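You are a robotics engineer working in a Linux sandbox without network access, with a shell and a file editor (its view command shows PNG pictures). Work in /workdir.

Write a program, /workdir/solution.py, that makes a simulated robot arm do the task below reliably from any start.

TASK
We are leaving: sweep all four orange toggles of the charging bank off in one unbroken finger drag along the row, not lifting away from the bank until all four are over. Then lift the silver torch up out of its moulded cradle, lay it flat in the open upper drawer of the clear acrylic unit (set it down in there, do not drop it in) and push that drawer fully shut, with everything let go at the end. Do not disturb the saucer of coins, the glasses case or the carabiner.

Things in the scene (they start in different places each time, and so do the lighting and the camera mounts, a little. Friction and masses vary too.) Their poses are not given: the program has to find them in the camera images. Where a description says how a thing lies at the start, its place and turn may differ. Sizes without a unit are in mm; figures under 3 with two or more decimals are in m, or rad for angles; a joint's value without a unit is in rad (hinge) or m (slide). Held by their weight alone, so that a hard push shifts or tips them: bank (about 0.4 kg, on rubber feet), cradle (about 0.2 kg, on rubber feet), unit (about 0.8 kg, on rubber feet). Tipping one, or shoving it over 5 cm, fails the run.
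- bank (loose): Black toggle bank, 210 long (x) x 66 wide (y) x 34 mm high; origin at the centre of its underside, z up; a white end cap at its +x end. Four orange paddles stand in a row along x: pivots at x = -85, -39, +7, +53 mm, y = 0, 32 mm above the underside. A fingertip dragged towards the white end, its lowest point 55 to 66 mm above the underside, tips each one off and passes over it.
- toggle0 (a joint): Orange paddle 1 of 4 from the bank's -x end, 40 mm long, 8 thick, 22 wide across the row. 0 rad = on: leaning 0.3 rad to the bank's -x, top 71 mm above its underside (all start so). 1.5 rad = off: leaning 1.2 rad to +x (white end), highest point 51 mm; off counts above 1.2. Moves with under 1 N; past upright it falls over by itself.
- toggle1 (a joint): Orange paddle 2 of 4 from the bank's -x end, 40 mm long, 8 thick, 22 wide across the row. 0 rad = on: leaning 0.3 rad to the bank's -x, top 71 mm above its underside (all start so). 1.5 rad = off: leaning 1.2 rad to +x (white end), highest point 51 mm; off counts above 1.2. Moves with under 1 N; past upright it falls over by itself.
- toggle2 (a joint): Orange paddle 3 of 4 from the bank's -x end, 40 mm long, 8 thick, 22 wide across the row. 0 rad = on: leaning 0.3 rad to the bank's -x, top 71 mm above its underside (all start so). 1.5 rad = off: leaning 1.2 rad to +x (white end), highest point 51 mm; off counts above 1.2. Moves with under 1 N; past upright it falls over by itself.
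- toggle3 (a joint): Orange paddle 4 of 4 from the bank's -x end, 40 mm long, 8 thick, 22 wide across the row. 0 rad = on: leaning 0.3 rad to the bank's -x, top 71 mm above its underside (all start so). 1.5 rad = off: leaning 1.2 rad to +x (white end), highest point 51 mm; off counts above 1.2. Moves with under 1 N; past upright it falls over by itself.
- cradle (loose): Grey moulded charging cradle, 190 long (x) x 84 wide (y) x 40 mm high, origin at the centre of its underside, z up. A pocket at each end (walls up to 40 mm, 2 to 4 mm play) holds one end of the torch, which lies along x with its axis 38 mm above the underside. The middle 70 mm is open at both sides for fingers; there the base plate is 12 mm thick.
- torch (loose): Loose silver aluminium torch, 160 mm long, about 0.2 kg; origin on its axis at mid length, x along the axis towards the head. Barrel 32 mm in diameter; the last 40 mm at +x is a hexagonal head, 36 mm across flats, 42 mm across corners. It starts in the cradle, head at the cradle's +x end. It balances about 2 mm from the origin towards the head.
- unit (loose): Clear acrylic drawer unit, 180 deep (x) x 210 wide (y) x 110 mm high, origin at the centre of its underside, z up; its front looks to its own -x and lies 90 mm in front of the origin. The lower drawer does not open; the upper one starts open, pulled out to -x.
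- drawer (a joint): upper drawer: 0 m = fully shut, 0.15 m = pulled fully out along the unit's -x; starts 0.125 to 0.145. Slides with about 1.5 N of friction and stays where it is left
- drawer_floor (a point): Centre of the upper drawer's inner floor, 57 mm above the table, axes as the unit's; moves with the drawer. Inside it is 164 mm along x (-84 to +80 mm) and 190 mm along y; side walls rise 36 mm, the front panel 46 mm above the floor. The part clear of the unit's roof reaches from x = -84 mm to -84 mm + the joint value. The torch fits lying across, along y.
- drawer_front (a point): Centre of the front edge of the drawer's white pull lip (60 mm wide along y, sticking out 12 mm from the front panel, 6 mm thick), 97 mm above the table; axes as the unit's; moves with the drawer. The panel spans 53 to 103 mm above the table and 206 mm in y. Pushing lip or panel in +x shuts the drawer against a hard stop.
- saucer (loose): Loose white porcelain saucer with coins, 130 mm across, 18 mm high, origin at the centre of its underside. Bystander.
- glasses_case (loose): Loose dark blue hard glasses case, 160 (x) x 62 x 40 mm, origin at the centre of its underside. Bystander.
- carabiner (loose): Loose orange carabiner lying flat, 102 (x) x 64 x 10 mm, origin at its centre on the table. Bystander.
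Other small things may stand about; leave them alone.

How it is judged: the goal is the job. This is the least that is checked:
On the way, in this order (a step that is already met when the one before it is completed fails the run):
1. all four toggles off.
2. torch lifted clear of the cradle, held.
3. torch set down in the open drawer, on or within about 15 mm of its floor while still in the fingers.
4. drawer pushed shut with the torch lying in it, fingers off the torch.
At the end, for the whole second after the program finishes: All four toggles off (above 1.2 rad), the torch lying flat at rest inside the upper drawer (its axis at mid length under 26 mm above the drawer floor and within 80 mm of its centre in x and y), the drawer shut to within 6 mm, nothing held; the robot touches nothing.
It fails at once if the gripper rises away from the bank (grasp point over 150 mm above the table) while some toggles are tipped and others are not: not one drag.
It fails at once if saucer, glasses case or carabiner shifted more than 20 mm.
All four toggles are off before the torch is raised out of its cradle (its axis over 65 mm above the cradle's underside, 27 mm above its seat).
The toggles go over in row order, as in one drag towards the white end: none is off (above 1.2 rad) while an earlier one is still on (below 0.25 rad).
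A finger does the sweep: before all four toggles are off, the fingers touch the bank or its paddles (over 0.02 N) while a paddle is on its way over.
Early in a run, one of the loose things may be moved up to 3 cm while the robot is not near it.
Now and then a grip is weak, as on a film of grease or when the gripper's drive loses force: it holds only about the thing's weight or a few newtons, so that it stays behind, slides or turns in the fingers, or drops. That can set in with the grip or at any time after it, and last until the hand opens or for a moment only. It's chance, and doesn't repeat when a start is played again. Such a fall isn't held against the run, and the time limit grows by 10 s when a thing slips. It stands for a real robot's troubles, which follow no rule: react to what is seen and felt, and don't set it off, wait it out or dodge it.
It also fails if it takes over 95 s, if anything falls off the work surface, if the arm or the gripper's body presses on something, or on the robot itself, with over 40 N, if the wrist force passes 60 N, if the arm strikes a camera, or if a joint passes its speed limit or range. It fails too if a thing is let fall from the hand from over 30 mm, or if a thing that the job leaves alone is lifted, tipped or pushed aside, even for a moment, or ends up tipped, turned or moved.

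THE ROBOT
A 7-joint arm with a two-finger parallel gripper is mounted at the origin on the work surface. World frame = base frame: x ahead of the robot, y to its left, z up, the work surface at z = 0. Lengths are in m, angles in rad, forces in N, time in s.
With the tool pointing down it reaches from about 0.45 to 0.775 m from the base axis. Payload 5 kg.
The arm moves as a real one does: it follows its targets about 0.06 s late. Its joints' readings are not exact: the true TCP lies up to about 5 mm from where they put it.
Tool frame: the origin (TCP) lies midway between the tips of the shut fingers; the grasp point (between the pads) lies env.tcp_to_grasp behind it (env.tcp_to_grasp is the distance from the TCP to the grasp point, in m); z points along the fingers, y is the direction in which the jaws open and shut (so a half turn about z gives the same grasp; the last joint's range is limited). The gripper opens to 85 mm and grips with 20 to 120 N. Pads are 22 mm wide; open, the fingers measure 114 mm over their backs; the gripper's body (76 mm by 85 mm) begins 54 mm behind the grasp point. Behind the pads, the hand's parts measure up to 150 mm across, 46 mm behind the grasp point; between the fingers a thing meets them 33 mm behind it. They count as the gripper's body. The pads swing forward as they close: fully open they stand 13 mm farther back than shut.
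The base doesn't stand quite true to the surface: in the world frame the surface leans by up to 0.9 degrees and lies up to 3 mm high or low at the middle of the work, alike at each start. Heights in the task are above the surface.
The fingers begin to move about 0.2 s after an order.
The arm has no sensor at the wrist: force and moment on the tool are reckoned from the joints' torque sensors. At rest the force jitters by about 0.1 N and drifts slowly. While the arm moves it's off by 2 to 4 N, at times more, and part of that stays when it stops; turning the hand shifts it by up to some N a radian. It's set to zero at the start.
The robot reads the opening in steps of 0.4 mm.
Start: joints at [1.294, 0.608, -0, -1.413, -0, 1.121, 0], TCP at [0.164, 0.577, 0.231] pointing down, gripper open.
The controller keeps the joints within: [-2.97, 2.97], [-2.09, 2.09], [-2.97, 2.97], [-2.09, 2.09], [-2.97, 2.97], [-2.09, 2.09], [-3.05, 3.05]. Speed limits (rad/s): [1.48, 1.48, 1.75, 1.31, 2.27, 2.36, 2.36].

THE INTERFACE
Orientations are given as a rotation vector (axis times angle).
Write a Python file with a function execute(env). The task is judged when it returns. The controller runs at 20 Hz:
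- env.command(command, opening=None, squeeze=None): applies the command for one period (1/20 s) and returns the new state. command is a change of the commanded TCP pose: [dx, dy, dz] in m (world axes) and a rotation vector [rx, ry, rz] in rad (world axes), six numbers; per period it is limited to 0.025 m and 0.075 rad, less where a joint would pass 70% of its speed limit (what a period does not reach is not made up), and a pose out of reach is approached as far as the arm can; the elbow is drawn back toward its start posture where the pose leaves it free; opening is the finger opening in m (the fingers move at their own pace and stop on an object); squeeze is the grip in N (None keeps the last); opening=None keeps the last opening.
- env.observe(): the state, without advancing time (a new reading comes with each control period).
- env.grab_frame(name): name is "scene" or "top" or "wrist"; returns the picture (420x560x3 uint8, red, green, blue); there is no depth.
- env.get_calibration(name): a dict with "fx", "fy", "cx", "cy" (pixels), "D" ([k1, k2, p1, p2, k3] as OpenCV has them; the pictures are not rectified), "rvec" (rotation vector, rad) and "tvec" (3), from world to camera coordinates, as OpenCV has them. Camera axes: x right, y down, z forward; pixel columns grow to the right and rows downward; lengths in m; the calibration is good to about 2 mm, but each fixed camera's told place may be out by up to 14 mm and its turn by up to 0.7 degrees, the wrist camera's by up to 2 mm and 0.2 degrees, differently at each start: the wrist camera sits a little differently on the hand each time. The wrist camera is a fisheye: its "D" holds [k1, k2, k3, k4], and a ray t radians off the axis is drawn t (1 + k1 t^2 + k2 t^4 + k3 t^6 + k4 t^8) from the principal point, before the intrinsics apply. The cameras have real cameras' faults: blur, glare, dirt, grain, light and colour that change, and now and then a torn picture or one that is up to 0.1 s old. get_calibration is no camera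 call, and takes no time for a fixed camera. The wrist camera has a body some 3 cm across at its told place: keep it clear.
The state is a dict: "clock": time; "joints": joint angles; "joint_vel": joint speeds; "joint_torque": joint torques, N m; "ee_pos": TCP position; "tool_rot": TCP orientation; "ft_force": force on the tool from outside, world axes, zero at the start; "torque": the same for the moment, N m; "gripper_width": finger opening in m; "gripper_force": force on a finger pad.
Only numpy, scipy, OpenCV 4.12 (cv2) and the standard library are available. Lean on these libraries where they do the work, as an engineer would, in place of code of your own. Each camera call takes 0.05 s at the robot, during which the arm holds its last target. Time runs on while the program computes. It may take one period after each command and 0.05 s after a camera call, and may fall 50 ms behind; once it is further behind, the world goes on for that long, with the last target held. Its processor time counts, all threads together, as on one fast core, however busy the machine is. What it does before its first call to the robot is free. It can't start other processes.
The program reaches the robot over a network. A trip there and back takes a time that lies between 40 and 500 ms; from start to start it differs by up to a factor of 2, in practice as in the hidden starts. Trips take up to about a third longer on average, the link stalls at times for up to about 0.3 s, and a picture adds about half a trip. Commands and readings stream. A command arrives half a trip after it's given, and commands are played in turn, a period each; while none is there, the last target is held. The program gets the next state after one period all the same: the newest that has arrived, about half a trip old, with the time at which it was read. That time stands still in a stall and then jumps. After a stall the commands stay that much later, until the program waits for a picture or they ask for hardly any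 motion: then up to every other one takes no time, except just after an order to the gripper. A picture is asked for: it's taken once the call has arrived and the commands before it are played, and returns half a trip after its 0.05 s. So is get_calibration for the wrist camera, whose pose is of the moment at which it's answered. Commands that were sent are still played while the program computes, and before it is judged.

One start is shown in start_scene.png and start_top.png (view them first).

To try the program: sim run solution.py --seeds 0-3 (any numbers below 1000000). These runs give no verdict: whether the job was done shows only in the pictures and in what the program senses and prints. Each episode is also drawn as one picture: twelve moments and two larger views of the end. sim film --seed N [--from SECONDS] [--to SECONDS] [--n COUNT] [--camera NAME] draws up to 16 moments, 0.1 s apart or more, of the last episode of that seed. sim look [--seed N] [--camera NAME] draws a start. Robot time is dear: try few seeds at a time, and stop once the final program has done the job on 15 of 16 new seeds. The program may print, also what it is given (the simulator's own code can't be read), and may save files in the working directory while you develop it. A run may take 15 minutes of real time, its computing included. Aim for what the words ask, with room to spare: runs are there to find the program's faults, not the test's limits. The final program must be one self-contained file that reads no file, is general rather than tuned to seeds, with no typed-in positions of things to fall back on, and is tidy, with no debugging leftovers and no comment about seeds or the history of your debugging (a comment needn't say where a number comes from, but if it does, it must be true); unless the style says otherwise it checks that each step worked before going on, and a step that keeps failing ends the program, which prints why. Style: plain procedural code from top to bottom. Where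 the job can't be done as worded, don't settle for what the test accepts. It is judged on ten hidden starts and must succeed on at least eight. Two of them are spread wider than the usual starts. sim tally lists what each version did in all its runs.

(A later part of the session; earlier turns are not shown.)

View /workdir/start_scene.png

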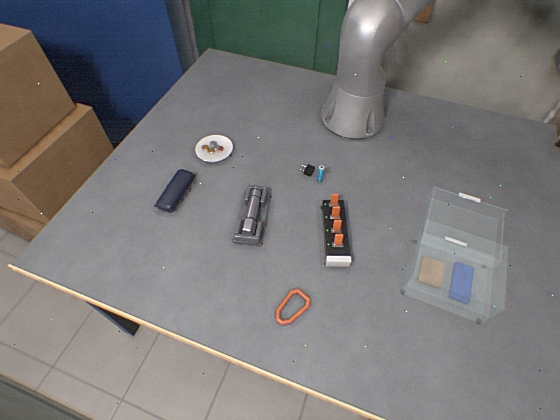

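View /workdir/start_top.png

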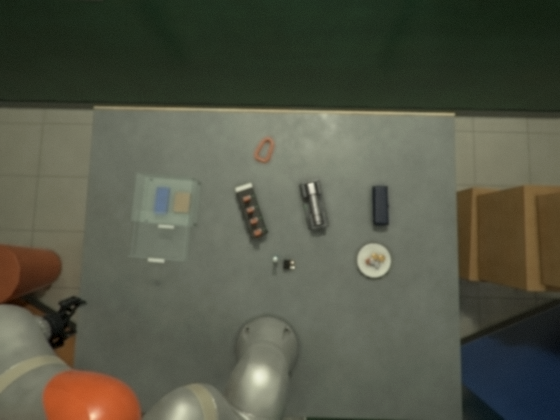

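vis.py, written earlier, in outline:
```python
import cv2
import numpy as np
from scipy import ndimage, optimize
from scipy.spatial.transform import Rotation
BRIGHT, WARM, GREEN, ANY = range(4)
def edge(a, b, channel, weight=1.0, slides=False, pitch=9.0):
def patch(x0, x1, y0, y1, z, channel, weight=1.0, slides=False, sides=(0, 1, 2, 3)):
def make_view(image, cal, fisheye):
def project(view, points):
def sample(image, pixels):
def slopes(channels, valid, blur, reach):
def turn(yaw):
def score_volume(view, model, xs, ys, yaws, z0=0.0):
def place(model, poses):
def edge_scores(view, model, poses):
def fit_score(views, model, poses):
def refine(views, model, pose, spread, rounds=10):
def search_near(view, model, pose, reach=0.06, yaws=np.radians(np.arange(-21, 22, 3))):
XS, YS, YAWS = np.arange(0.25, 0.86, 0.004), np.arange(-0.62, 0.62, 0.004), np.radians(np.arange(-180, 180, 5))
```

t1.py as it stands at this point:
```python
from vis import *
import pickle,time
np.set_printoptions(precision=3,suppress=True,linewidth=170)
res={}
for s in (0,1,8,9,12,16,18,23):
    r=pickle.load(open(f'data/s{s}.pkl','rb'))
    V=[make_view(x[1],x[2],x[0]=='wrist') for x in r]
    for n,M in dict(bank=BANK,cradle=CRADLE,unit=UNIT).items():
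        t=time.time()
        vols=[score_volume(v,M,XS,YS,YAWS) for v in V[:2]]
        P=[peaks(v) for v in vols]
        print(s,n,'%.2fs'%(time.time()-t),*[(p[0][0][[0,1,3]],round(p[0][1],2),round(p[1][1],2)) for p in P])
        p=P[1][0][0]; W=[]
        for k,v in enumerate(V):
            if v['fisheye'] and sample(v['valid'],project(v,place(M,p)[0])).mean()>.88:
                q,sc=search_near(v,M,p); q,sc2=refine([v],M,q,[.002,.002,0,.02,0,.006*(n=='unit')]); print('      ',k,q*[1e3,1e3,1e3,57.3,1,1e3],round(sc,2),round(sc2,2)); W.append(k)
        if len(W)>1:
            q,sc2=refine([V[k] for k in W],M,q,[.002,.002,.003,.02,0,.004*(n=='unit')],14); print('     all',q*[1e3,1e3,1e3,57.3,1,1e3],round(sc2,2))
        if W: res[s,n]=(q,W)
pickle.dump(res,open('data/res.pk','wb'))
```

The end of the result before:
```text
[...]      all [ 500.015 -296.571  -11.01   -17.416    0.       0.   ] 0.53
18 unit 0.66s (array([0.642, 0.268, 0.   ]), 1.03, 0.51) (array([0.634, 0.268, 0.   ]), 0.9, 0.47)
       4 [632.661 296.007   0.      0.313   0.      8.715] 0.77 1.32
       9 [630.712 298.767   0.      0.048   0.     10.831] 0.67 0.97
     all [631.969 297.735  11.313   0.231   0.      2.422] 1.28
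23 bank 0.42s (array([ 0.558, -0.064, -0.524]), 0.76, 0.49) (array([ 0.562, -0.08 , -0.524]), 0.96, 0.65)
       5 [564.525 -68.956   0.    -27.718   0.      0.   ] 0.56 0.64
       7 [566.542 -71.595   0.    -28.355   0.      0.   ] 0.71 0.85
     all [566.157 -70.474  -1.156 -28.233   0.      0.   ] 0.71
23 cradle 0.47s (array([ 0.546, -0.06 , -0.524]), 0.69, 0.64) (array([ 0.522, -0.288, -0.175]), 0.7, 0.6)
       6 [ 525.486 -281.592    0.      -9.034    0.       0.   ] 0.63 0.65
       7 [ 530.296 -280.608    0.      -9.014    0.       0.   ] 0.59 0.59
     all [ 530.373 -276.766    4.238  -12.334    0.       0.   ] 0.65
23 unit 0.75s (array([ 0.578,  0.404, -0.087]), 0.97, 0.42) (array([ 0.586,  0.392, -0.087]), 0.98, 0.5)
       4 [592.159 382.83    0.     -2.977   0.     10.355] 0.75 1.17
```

```bash
cd /workdir; cat > t2.py <<'E'
from vis import *
import pickle
def rect(v,pose,z,X,Y,k):
    gx,gy=np.meshgrid(np.arange(X[0],X[1],1/k),np.arange(Y[1],Y[0],-1/k))
    P=np.dstack([gx,gy,gx*0+z])/1000@turn(pose[3]).T+pose[:3]
    im=cv2.remap(v['image'],project(v,P),None,cv2.INTER_CUBIC).astype(np.float32)
    lo,hi=np.percentile(im,[.5,99.8]); im=(np.clip((im-lo)/(hi-lo),0,1)*255).astype(np.uint8)[...,::-1].copy()
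    for x in range(X[0],X[1],10):
        for y in range(Y[0],Y[1],10): cv2.circle(im,(int((x-X[0])*k),int((Y[1]-y)*k)),2 if x%50==0 and y%50==0 else 1,(0,0,255) if x==0 or y==0 else (255,255,0),-1)
    return im
def get(s,k):
    x=pickle.load(open(f'data/s{s}.pkl','rb'))[k]; return make_view(x[1],x[2],x[0]=='wrist')
def P(x,y,z,a): return np.array([x/1e3,y/1e3,z/1e3,a/57.3,0,0])
if __name__=='__main__':
  X,Y=(-120,120),(-60,60)
  I=[rect(get(18,5),P(533,72,4,3),40,X,Y,3.5),rect(get(18,8),P(533,72,4,3),40,X,Y,3.5),
   rect(get(8,6),P(597,-174,4,-8),40,X,Y,3.5),rect(get(23,6),P(526,-281,4,-9),40,X,Y,3.5),
   rect(get(23,7),P(526,-281,4,-9),40,X,Y,3.5),rect(get(16,0),P(498,124,0,15),40,X,Y,3.5),
   rect(get(8,5),P(566,110.5,4,10),34,X,Y,3.5),rect(get(9,7),P(548.7,-268.4,4,9),34,X,Y,3.5)]
  cv2.imwrite('m0.png',np.vstack([np.hstack(I[i:i+2]) for i in range(0,8,2)]))
  X,Y=(-260,120),(-130,130)
  I=[rect(get(s,4),p,z,X,Y,2.3) for z in (15,45,100) for s,p in ((18,P(632.6,296,5,.3)),(8,P(607,358.7,5,-8.2)))]
  cv2.imwrite('m1.png',np.vstack([np.hstack(I[i:i+2]) for i in range(0,6,2)]))
E
python3 t2.py
```

View /workdir/m0.png

View /workdir/m1.png

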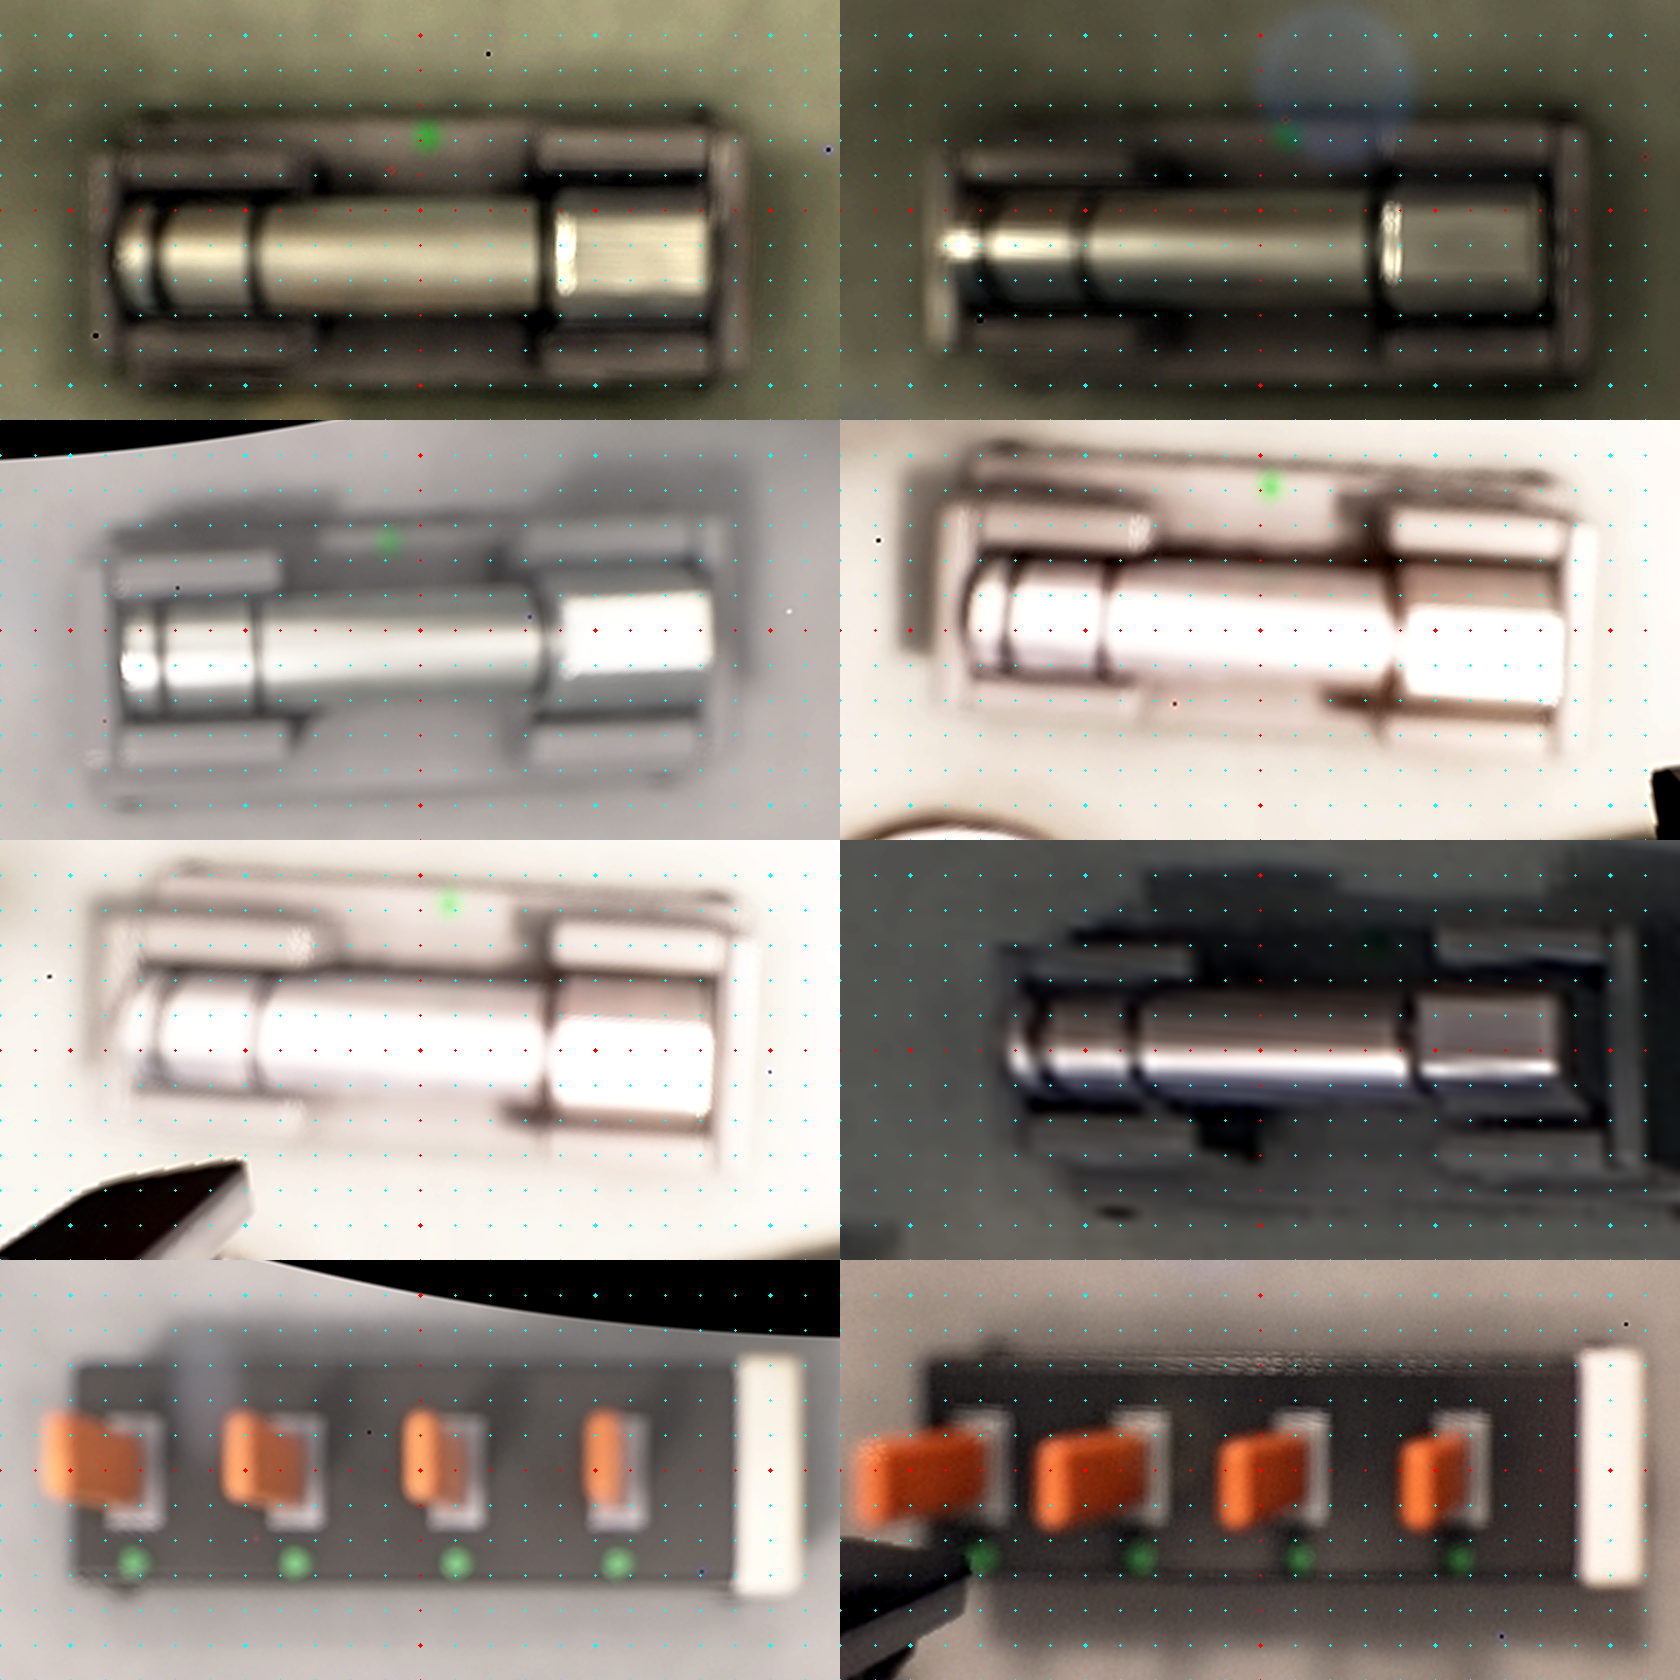

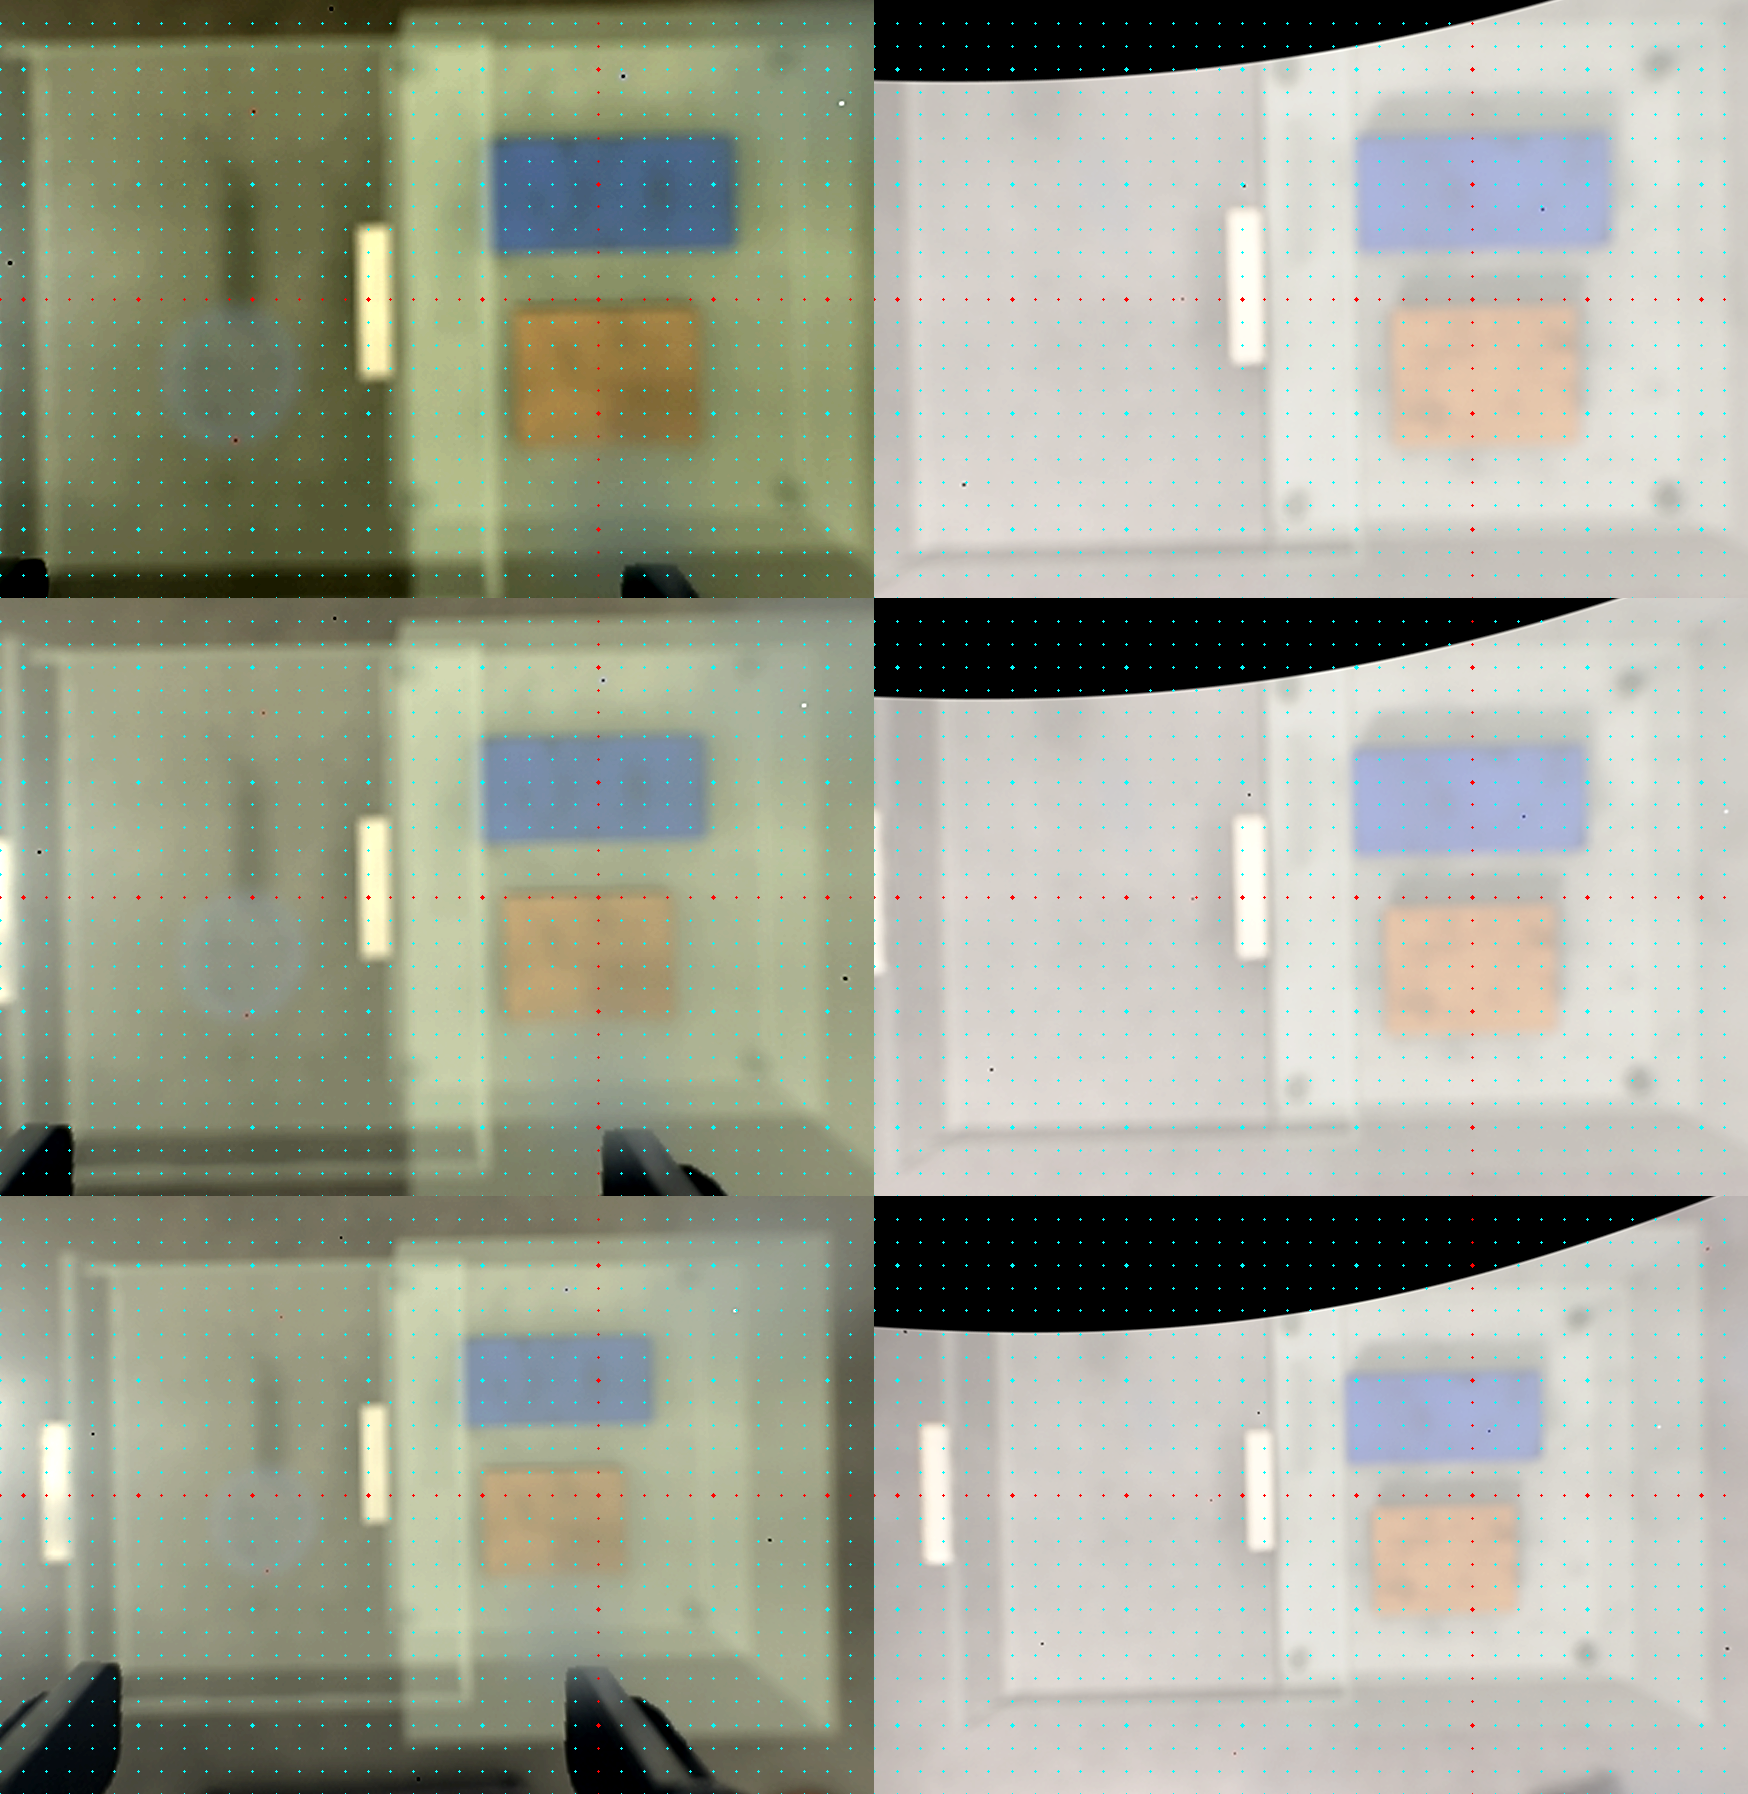

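```bash
cd /workdir; cat > models.py <<'E'
PIVOTS = (-85, -39, 7, 53)
def paddle_on(x):
    return np.vstack([edge((x-16,11,69),(x-16,-11,69),WARM), edge((x-14,-11,70),(x,-11,36),WARM),edge((x,11,36),(x-14,11,70),WARM), edge((x+3,-11,36),(x+3,11,36),WARM)])
BANK_BODY = np.vstack([patch(-103, 89, -32, 32, 33, BRIGHT, -0.5), patch(89, 105, -33, 33, 35, BRIGHT,0.7)]
  +[patch(x-3.5,x+3.5,-29.5,-22.5,35,GREEN,2) for x in PIVOTS])
BANK=np.vstack([BANK_BODY]+[paddle_on(x) for x in PIVOTS])
TORCH=np.vstack([patch(-81,36,-15,15,3,BRIGHT,sides=(0,2,3)),patch(40,80,-19,19,5,BRIGHT,sides=(0,2)),patch(40,80,-14,14,16,BRIGHT,sides=(1,))]
  +[patch(x-2.5,x+2.5,-12,12,14,BRIGHT,-1.5,sides=(1,3)) for x in (-71,-44,37)])
def raised(m,z):
    m=m.copy(); m[:,2]+=z/1000; return m
CRADLE = np.vstack([raised(TORCH,38),patch(-90, 90, -42, 42, 10, ANY,.5,sides=(0,2)),patch(-3.5,3.5,32.5,39.5,12,GREEN,2),
  patch(-95,-85,-28,28,40,BRIGHT,sides=(1,)),patch(85,95,-32,32,40,BRIGHT,sides=(3,)),patch(-95,95,-30,30,40,ANY,.5,sides=(1,3))]
  +[patch(-82,-35,y-5,y+5,40,BRIGHT,.7,sides=(0,1,2)) for y in (-25,25)]+[patch(35,82,y-5,y+5,40,BRIGHT,.7,sides=(0,2,3)) for y in (-30,30)])
UNIT = np.vstack([patch(-102,-90,-30,30,45,BRIGHT),patch(-237,-225,-30,30,99,BRIGHT,1.5,slides=True),patch(-50,56,20,70,19,WARM,-1),patch(-37,44,-62,-3,13,WARM),
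  patch(-90,90,-105,105,110,BRIGHT,.3),patch(-221,-90,-99,99,56,BRIGHT,.3,slides=True,sides=(0,2,3))]+[patch(x-5,x+5,y-5,y+5,2,BRIGHT,-1) for x in (-80,80) for y in (-95,95)])
E
cat > t3.py <<'E'
from vis import *
import pickle,sys
np.set_printoptions(precision=2,suppress=True,linewidth=170)
res=pickle.load(open('data/res.pk','rb'))
from t2 import get
for n,M in dict(bank=BANK,cradle=CRADLE,unit=UNIT).items():
    offs=np.arange(-5,5.1,.5); tot=np.zeros((len(offs),len(M))); c=0
    for (s,m),(q,W) in res.items():
        if m!=n: continue
        for k in W:
            v=get(s,k); p,sc=refine([v],M,q,[.002,.002,.003,.02,0,.004*(n=='unit')])
            if sc<.4: continue
            c+=1
            for i,o in enumerate(offs):
                M2=M.copy(); nn=np.c_[-M[:,4],M[:,3]]; nn=abs(nn)/np.linalg.norm(nn,axis=1)[:,None]; M2[:,:2]+=nn*o/1000
                tot[i]+=edge_scores(v,M2,p)[0]
    tot/=c; print(n,c)
    g=np.r_[0,np.cumsum((abs(np.diff(M[:,3:],axis=0)).sum(1)>1e-6)|(np.linalg.norm(np.diff(M[:,:3],axis=0),axis=1)>.015))]
    for j in range(g.max()+1):
        t=tot[:,g==j].mean(1); print('  ',M[g==j,:3].mean(0)*1e3,M[g==j][0,3:7],'at0 %.2f best %.2f off %.1f'%(t[10],t.max(),offs[t.argmax()]))
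E
sed -i 's/p=P\[1\]\[0\]\[0\]; W=\[\]/p=peaks(sum(ndimage.maximum_filter(v,(3,9,9)) for v in vols)+.1*vols[0])[0][0]; p[2]=.004; W=[]/' t1.py; python3 t1.py; python3 t3.py
```

```text
0 bank 0.82s (array([ 0.51 ,  0.084, -0.524]), 0.57, 0.25) (array([ 0.534,  0.084, -0.524]), 0.61, 0.27)
       7 [526.847  82.968   4.    -31.481   0.      0.   ] 0.72 1.12
       8 [526.666  83.138   4.    -31.627   0.      0.   ] 0.64 0.9
     all [528.158  83.885  -2.101 -31.446   0.      0.   ] 1.11
0 cradle 0.68s (array([ 0.582, -0.104,  0.175]), 0.59, 0.31) (array([ 0.606, -0.1  ,  0.175]), 0.47, 0.27)
0 unit 1.11s (array([0.55 , 0.428, 0.   ]), 0.62, 0.3) (array([0.586, 0.428, 0.   ]), 0.81, 0.33)
1 bank 0.64s (array([ 0.586, -0.236,  0.   ]), 0.61, 0.26) (array([ 0.562, -0.22 ,  0.   ]), 0.6, 0.3)
1 cradle 0.68s (array([ 0.614,  0.144, -0.087]), 0.46, 0.33) (array([ 0.598,  0.164, -0.087]), 0.38, 0.29)
       3 [611.88  147.568   4.     -3.22    0.      0.   ] 0.36 0.5
1 unit 1.12s (array([ 0.642,  0.372, -0.175]), 0.96, 0.36) (array([ 0.626,  0.392, -0.175]), 0.85, 0.31)
8 bank 0.65s (array([0.586, 0.104, 0.175]), 0.72, 0.27) (array([0.57 , 0.1  , 0.175]), 0.62, 0.35)
       5 [569.157 110.382   4.      9.951   0.      0.   ] 0.98 1.57
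       8 [570.264 112.715   4.      9.824   0.      0.   ] 0.94 1.5
       9 [569.003 114.31    4.     10.437   0.      0.   ] 0.54 0.94
     all [569.37  111.798   1.19   10.003   0.      0.   ] 1.26
8 cradle 0.68s (array([ 0.606, -0.184, -0.087]), 0.54, 0.3) (array([ 0.594, -0.188, -0.087]), 0.41, 0.26)
       6 [ 593.025 -178.611    4.      -5.713    0.       0.   ] 0.68 0.83
8 unit 1.08s (array([ 0.614,  0.348, -0.175]), 0.9, 0.42) (array([ 0.598,  0.348, -0.175]), 0.77, 0.31)
9 bank 0.65s (array([ 0.546, -0.26 ,  0.175]), 0.61, 0.23) (array([ 0.562, -0.264,  0.175]), 0.59, 0.31)
       6 [ 551.635 -267.698    4.       9.197    0.       0.   ] 0.86 1.33
       7 [ 552.886 -267.063    4.       8.777    0.       0.   ] 0.78 1.26
     all [ 552.171 -268.291    0.225    8.824    0.       0.   ] 1.32
9 cradle 0.68s (array([ 0.526, -0.104,  0.349]), 0.52, 0.3) (array([ 0.542, -0.104,  0.349]), 0.43, 0.29)
9 unit 1.11s (array([ 0.706,  0.288, -0.087]), 0.68, 0.37) (array([ 0.73 ,  0.284, -0.175]), 0.72, 0.3)
       4 [735.791 290.823   4.     -6.927   0.      5.649] 0.69 1.15
12 bank 0.70s (array([ 0.494, -0.216, -0.349]), 0.53, 0.28) (array([ 0.482, -0.208, -0.349]), 0.6, 0.36)
       6 [ 484.29  -217.002    4.     -18.743    0.       0.   ] 0.85 1.47
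       7 [ 487.001 -215.931    4.     -18.808    0.       0.   ] 0.78 1.38
     all [ 484.357 -216.567   -0.031  -18.753    0.       0.   ] 1.37
12 cradle 0.70s (array([ 0.638, -0.068, -0.262]), 0.58, 0.33) (array([ 0.634, -0.064, -0.349]), 0.38, 0.25)
       8 [630.709 -64.184   4.    -16.484   0.      0.   ] 0.63 0.84
12 unit 1.16s (array([ 0.626,  0.216, -0.087]), 0.79, 0.34) (array([ 0.618,  0.228, -0.087]), 0.77, 0.28)
16 bank 0.71s (array([ 0.57 , -0.34 , -0.087]), 0.44, 0.3) (array([ 0.546, -0.372, -0.087]), 0.48, 0.26)
       7 [ 557.495 -359.144    4.      -5.935    0.       0.   ] 0.48 0.76
16 cradle 0.69s (array([0.514, 0.128, 0.262]), 0.55, 0.24) (array([0.494, 0.108, 0.262]), 0.46, 0.32)
       4 [498.123 117.681   4.     15.427   0.      0.   ] 0.51 0.76
       8 [499.838 121.634   4.     15.179   0.      0.   ] 0.5 0.67
       9 [498.554 120.826   4.     15.753   0.      0.   ] 0.48 0.69
     all [499.203 120.382   5.169  15.719   0.      0.   ] 0.62
16 unit 1.11s (array([0.618, 0.404, 0.   ]), 0.95, 0.31) (array([0.602, 0.384, 0.   ]), 0.76, 0.35)
18 bank 0.65s (array([ 0.526, -0.288, -0.349]), 0.5, 0.27) (array([ 0.518, -0.288, -0.262]), 0.6, 0.31)
       6 [ 518.543 -297.369    4.     -17.063    0.       0.   ] 0.81 1.28
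       7 [ 518.736 -295.367    4.     -17.531    0.       0.   ] 0.68 1.13
     all [ 518.353 -297.072    1.972  -17.333    0.       0.   ] 1.15
18 cradle 0.70s (array([0.546, 0.064, 0.087]), 0.34, 0.3) (array([0.534, 0.064, 0.087]), 0.36, 0.29)
       5 [533.066  59.145   4.      3.75    0.      0.   ] 0.79 1.03
       8 [532.481  61.386   4.      3.565   0.      0.   ] 0.7 0.9
       9 [532.084  62.815   4.      3.58    0.      0.   ] 0.43 0.6
     all [532.48   60.313   2.515   3.757   0.      0.   ] 0.78
18 unit 1.12s (array([0.642, 0.272, 0.   ]), 0.94, 0.36) (array([0.634, 0.272, 0.   ]), 0.79, 0.31)
       4 [633.331 296.503   4.      0.144   0.      6.614] 0.67 1.09
23 bank 0.77s (array([ 0.558, -0.068, -0.524]), 0.54, 0.27) (array([ 0.562, -0.08 , -0.524]), 0.61, 0.36)
       5 [564.342 -68.383   4.    -27.181   0.      0.   ] 0.44 0.73
       7 [563.579 -69.201   4.    -28.346   0.      0.   ] 0.65 1.12
     all [563.798 -68.96    2.791 -27.81    0.      0.   ] 0.92
23 cradle 0.65s (array([ 0.522, -0.272, -0.262]), 0.5, 0.31) (array([ 0.526, -0.292, -0.262]), 0.38, 0.28)
       6 [ 527.223 -279.634    4.     -11.524    0.       0.   ] 0.67 0.88
       7 [ 528.224 -277.756    4.     -11.292    0.       0.   ] 0.62 0.85
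     all [ 527.661 -278.728    3.138  -11.45     0.       0.   ] 0.82
23 unit 1.07s (array([ 0.578,  0.408, -0.087]), 0.82, 0.3) (array([ 0.586,  0.396, -0.087]), 0.84, 0.3)
bank 14
   [ -7. -32.  33.] [-1. -0. -0.  0.] at0 1.00 best 1.06 off -1.0
   [89.  0. 33.] [-0. -1. -0.  0.] at0 1.79 best 1.97 off -1.0
   [-7. 32. 33.] [ 1. -0. -0.  0.] at0 0.59 best 0.70 off 1.5
   [-103.   -0.   33.] [-0.  1. -0.  0.] at0 0.96 best 0.97 off -0.5
   [ 97. -33.  35.] [1. 0. 0. 0.] at0 1.05 best 1.24 off -1.5
   [105.   0.  35.] [0. 1. 0. 0.] at0 1.15 best 1.24 off 1.0
   [97. 33. 35.] [-1.  0.  0.  0.] at0 0.99 best 1.06 off 1.0
   [89. -0. 35.] [ 0. -1.  0.  0.] at0 1.55 best 1.95 off -1.5
   [-85.  -29.5  35. ] [1. 0. 0. 2.] at0 1.44 best 1.45 off -0.5
   [-81.5 -26.   35. ] [0. 1. 0. 2.] at0 1.51 best 1.51 off 0.5
   [-85.  -22.5  35. ] [-1.  0.  0.  2.] at0 1.28 best 1.36 off 1.0
   [-88.5 -26.   35. ] [ 0. -1.  0.  2.] at0 1.23 best 1.39 off -1.5
   [-39.  -29.5  35. ] [1. 0. 0. 2.] at0 1.45 best 1.47 off -0.5
   [-35.5 -26.   35. ] [0. 1. 0. 2.] at0 1.44 best 1.50 off 1.0
   [-39.  -22.5  35. ] [-1.  0.  0.  2.] at0 1.33 best 1.39 off 1.0
   [-42.5 -26.   35. ] [ 0. -1.  0.  2.] at0 1.37 best 1.40 off -0.5
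   [  7.  -29.5  35. ] [1. 0. 0. 2.] at0 1.45 best 1.45 off 0.0
   [ 10.5 -26.   35. ] [0. 1. 0. 2.] at0 1.39 best 1.48 off 1.0
   [  7.  -22.5  35. ] [-1.  0.  0.  2.] at0 1.34 best 1.37 off 0.5
   [  3.5 -26.   35. ] [ 0. -1.  0.  2.] at0 1.54 best 1.54 off 0.0
   [ 53.  -29.5  35. ] [1. 0. 0. 2.] at0 1.30 best 1.30 off -0.5
   [ 56.5 -26.   35. ] [0. 1. 0. 2.] at0 1.18 best 1.34 off 1.0
   [ 53.  -22.5  35. ] [-1.  0.  0.  2.] at0 1.39 best 1.40 off 0.5
   [ 49.5 -26.   35. ] [ 0. -1.  0.  2.] at0 1.37 best 1.41 off 0.5
   [-101.    0.   69.] [ 0. -1.  0.  1.] at0 1.17 best 1.38 off 1.5
   [-92. -11.  53.] [ 0.38  0.   -0.92  1.  ] at0 1.37 best 1.37 off 0.0
   [-92.  11.  53.] [-0.38  0.    0.92  1.  ] at0 1.34 best 1.34 off 0.0
   [-82.   0.  36.] [0. 1. 0. 1.] at0 1.30 best 1.48 off -1.5
   [-55.   0.  69.] [ 0. -1.  0.  1.] at0 1.62 best 1.62 off 0.0
   [-46. -11.  53.] [ 0.38  0.   -0.92  1.  ] at0 1.31 best 1.32 off -0.5
   [-46.  11.  53.] [-0.38  0.    0.92  1.  ] at0 1.23 best 1.24 off 0.5
   [-36.   0.  36.] [0. 1. 0. 1.] at0 1.37 best 1.49 off -1.0
   [-9.  0. 69.] [ 0. -1.  0.  1.] at0 1.56 best 1.65 off 0.5
   [  0. -11.  53.] [ 0.38  0.   -0.92  1.  ] at0 1.28 best 1.30 off -0.5
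   [ 0. 11. 53.] [-0.38  0.    0.92  1.  ] at0 1.16 best 1.16 off 0.0
   [10.  0. 36.] [0. 1. 0. 1.] at0 1.35 best 1.40 off -0.5
   [37.  0. 69.] [ 0. -1.  0.  1.] at0 1.44 best 1.58 off 1.0
   [ 46. -11.  53.] [ 0.38  0.   -0.92  1.  ] at0 0.90 best 0.92 off -1.0
   [46. 11. 53.] [-0.38  0.    0.92  1.  ] at0 0.85 best 0.85 off 0.0
   [56.  0. 36.] [0. 1. 0. 1.] at0 1.25 best 1.27 off -0.5
cradle 11
   [-22.5 -15.   41. ] [1. 0. 0. 0.] at0 0.96 best 1.01 off 1.0
   [-22.5  15.   41. ] [-1.  0.  0.  0.] at0 0.75 best 0.75 off 0.0
   [-81.   0.  41.] [ 0. -1.  0.  0.] at0 0.03 best 0.10 off -1.0
   [ 60. -19.  43.] [1. 0. 0. 0.] at0 1.29 best 1.31 off 0.5
   [60. 19. 43.] [-1.  0.  0.  0.] at0 0.60 best 0.69 off -1.0
   [80.  0. 54.] [0. 1. 0. 0.] at0 1.05 best 1.25 off 1.0
   [-68.5   0.   52. ] [-0. -1. -0.  0.] at0 0.77 best 0.79 off 0.5
   [-73.5   0.   52. ] [-0.  1. -0.  0.] at0 0.74 best 0.77 off 0.5
   [-41.5   0.   52. ] [-0. -1. -0.  0.] at0 0.73 best 0.73 off 0.0
   [-46.5   0.   52. ] [-0.  1. -0.  0.] at0 0.64 best 0.64 off 0.0
   [39.5  0.  52. ] [-0. -1. -0.  0.] at0 1.07 best 1.12 off -0.5
   [34.5  0.  52. ] [-0.  1. -0.  0.] at0 0.70 best 0.81 off -1.0
   [  0. -42.  10.] [1. 0. 0. 3.] at0 0.41 best 0.64 off -5.0
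   [-0. 42. 10.] [-1.  0.  0.  3.] at0 0.54 best 0.71 off 5.0
   [ 0.  32.5 12. ] [1. 0. 0. 2.] at0 1.65 best 1.67 off -0.5
   [ 3.5 36.  12. ] [0. 1. 0. 2.] at0 1.52 best 1.53 off 0.5
   [ 0.  39.5 12. ] [-1.  0.  0.  2.] at0 1.38 best 1.53 off 1.0
   [-3.5 36.  12. ] [ 0. -1.  0.  2.] at0 1.55 best 1.58 off -0.5
   [-85.  -0.  40.] [0. 1. 0. 0.] at0 0.39 best 0.50 off -2.0
   [85. -0. 40.] [ 0. -1.  0.  0.] at0 0.62 best 0.69 off 1.0
   [95.  0. 40.] [0. 1. 0. 3.] at0 0.58 best 0.58 off -0.5
   [-95.  -0.  40.] [ 0. -1.  0.  3.] at0 0.38 best 0.38 off 0.0
   [-58.5 -30.   40. ] [1. 0. 0. 0.] at0 0.07 best 0.08 off -0.5
   [-35. -25.  40.] [0. 1. 0. 0.] at0 0.53 best 0.55 off -0.5
   [-58.5 -20.   40. ] [-1.  0.  0.  0.] at0 0.99 best 1.06 off -1.0
   [-58.5  20.   40. ] [1. 0. 0. 0.] at0 1.40 best 1.40 off 0.0
   [-35.  25.  40.] [0. 1. 0. 0.] at0 1.18 best 1.18 off 0.0
   [-58.5  30.   40. ] [-1.  0.  0.  0.] at0 1.08 best 1.10 off 0.5
   [ 58.5 -35.   40. ] [1. 0. 0. 0.] at0 0.35 best 0.37 off -0.5
   [ 58.5 -25.   40. ] [-1.  0.  0.  0.] at0 1.01 best 1.03 off -0.5
   [ 35. -30.  40.] [ 0. -1.  0.  0.] at0 0.50 best 0.61 off 1.5
   [58.5 25.  40. ] [1. 0. 0. 0.] at0 1.32 best 1.42 off -1.0
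   [58.5 35.  40. ] [-1.  0.  0.  0.] at0 1.31 best 1.31 off 0.0
   [35. 30. 40.] [ 0. -1.  0.  0.] at0 1.30 best 1.30 off 0.0
unit 2
   [-96. -30.  45.] [1. 0. 0. 0.] at0 0.97 best 1.97 off 2.5
   [-90.   0.  45.] [0. 1. 0. 0.] at0 1.60 best 1.60 off 0.0
   [-96.  30.  45.] [-1.  0.  0.  0.] at0 0.83 best 1.83 off 3.5
   [-102.   -0.   45.] [ 0. -1.  0.  0.] at0 1.37 best 1.80 off -2.0
   [-231.  -30.   99.] [1. 0. 0. 0.] at0 2.14 best 2.14 off 0.0
   [-225.    0.   99.] [0. 1. 0. 0.] at0 1.65 best 1.66 off 0.5
   [-231.   30.   99.] [-1.  0.  0.  0.] at0 1.86 best 1.89 off -0.5
   [-237.   -0.   99.] [ 0. -1.  0.  0.] at0 1.88 best 1.92 off 0.5
   [ 3. 20. 19.] [-1. -0. -0.  1.] at0 1.68 best 1.69 off 0.5
   [56. 45. 19.] [-0. -1. -0.  1.] at0 1.59 best 1.61 off -0.5
   [ 3. 70. 19.] [ 1. -0. -0.  1.] at0 1.59 best 1.65 off -1.0
   [-50.  45.  19.] [-0.  1. -0.  1.] at0 1.03 best 1.21 off -3.5
   [  3.5 -62.   13. ] [1. 0. 0. 1.] at0 1.33 best 1.61 off -2.5
   [ 44.  -32.5  13. ] [0. 1. 0. 1.] at0 1.61 best 1.61 off 0.0
   [ 3.5 -3.  13. ] [-1.  0.  0.  1.] at0 1.53 best 1.67 off -1.5
   [-37.  -32.5  13. ] [ 0. -1.  0.  1.] at0 1.64 best 1.64 off 0.5
   [   0. -105.  110.] [1. 0. 0. 0.] at0 0.08 best 0.59 off 5.0
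   [ 90.   0. 110.] [0. 1. 0. 0.] at0 0.96 best 0.99 off 1.0
   [ -0. 105. 110.] [-1.  0.  0.  0.] at0 0.41 best 0.70 off 3.0
   [-90.  -0. 110.] [ 0. -1.  0.  0.] at0 0.17 best 0.66 off 3.5
   [-155.5  -99.    56. ] [1. 0. 0. 0.] at0 0.88 best 1.18 off 2.5
   [-155.5   99.    56. ] [-1.  0.  0.  0.] at0 0.82 best 0.88 off 1.5
   [-221.   -0.   56.] [ 0. -1.  0.  0.] at0 0.41 best 1.07 off -3.0
   [ -80. -100.    2.] [-1. -0. -0.  0.] at0 0.37 best 0.51 off 3.5
   [-75. -95.   2.] [-0. -1. -0.  0.] at0 0.93 best 1.08 off 4.0
   [-80. -90.   2.] [ 1. -0. -0.  0.] at0 0.86 best 1.08 off 2.0
   [-85. -95.   2.] [-0.  1. -0.  0.] at0 0.34 best 0.34 off 0.0
   [-80.  90.   2.] [-1. -0. -0.  0.] at0 0.55 best 1.03 off 3.0
   [-75.  95.   2.] [-0. -1. -0.  0.] at0 0.70 best 0.76 off 3.0
   [-80. 100.   2.] [ 1. -0. -0.  0.] at0 0.01 best 0.37 off 3.0
   [-85.  95.   2.] [-0.  1. -0.  0.] at0 -0.08 best 0.24 off -3.5
   [  80. -100.    2.] [-1. -0. -0.  0.] at0 -0.38 best -0.04 off 5.0
   [ 85. -95.   2.] [-0. -1. -0.  0.] at0 -0.40 best 0.46 off 5.0
   [ 80. -90.   2.] [ 1. -0. -0.  0.] at0 -0.12 best 0.74 off 5.0
   [ 75. -95.   2.] [-0.  1. -0.  0.] at0 0.45 best 0.85 off 5.0
   [80. 90.  2.] [-1. -0. -0.  0.] at0 0.13 best 0.86 off 5.0
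   [85. 95.  2.] [-0. -1. -0.  0.] at0 0.06 best 0.09 off 1.5
   [ 80. 100.   2.] [ 1. -0. -0.  0.] at0 -0.94 best 0.03 off 5.0
   [75. 95.  2.] [-0.  1. -0.  0.] at0 0.43 best 0.52 off 2.5
```

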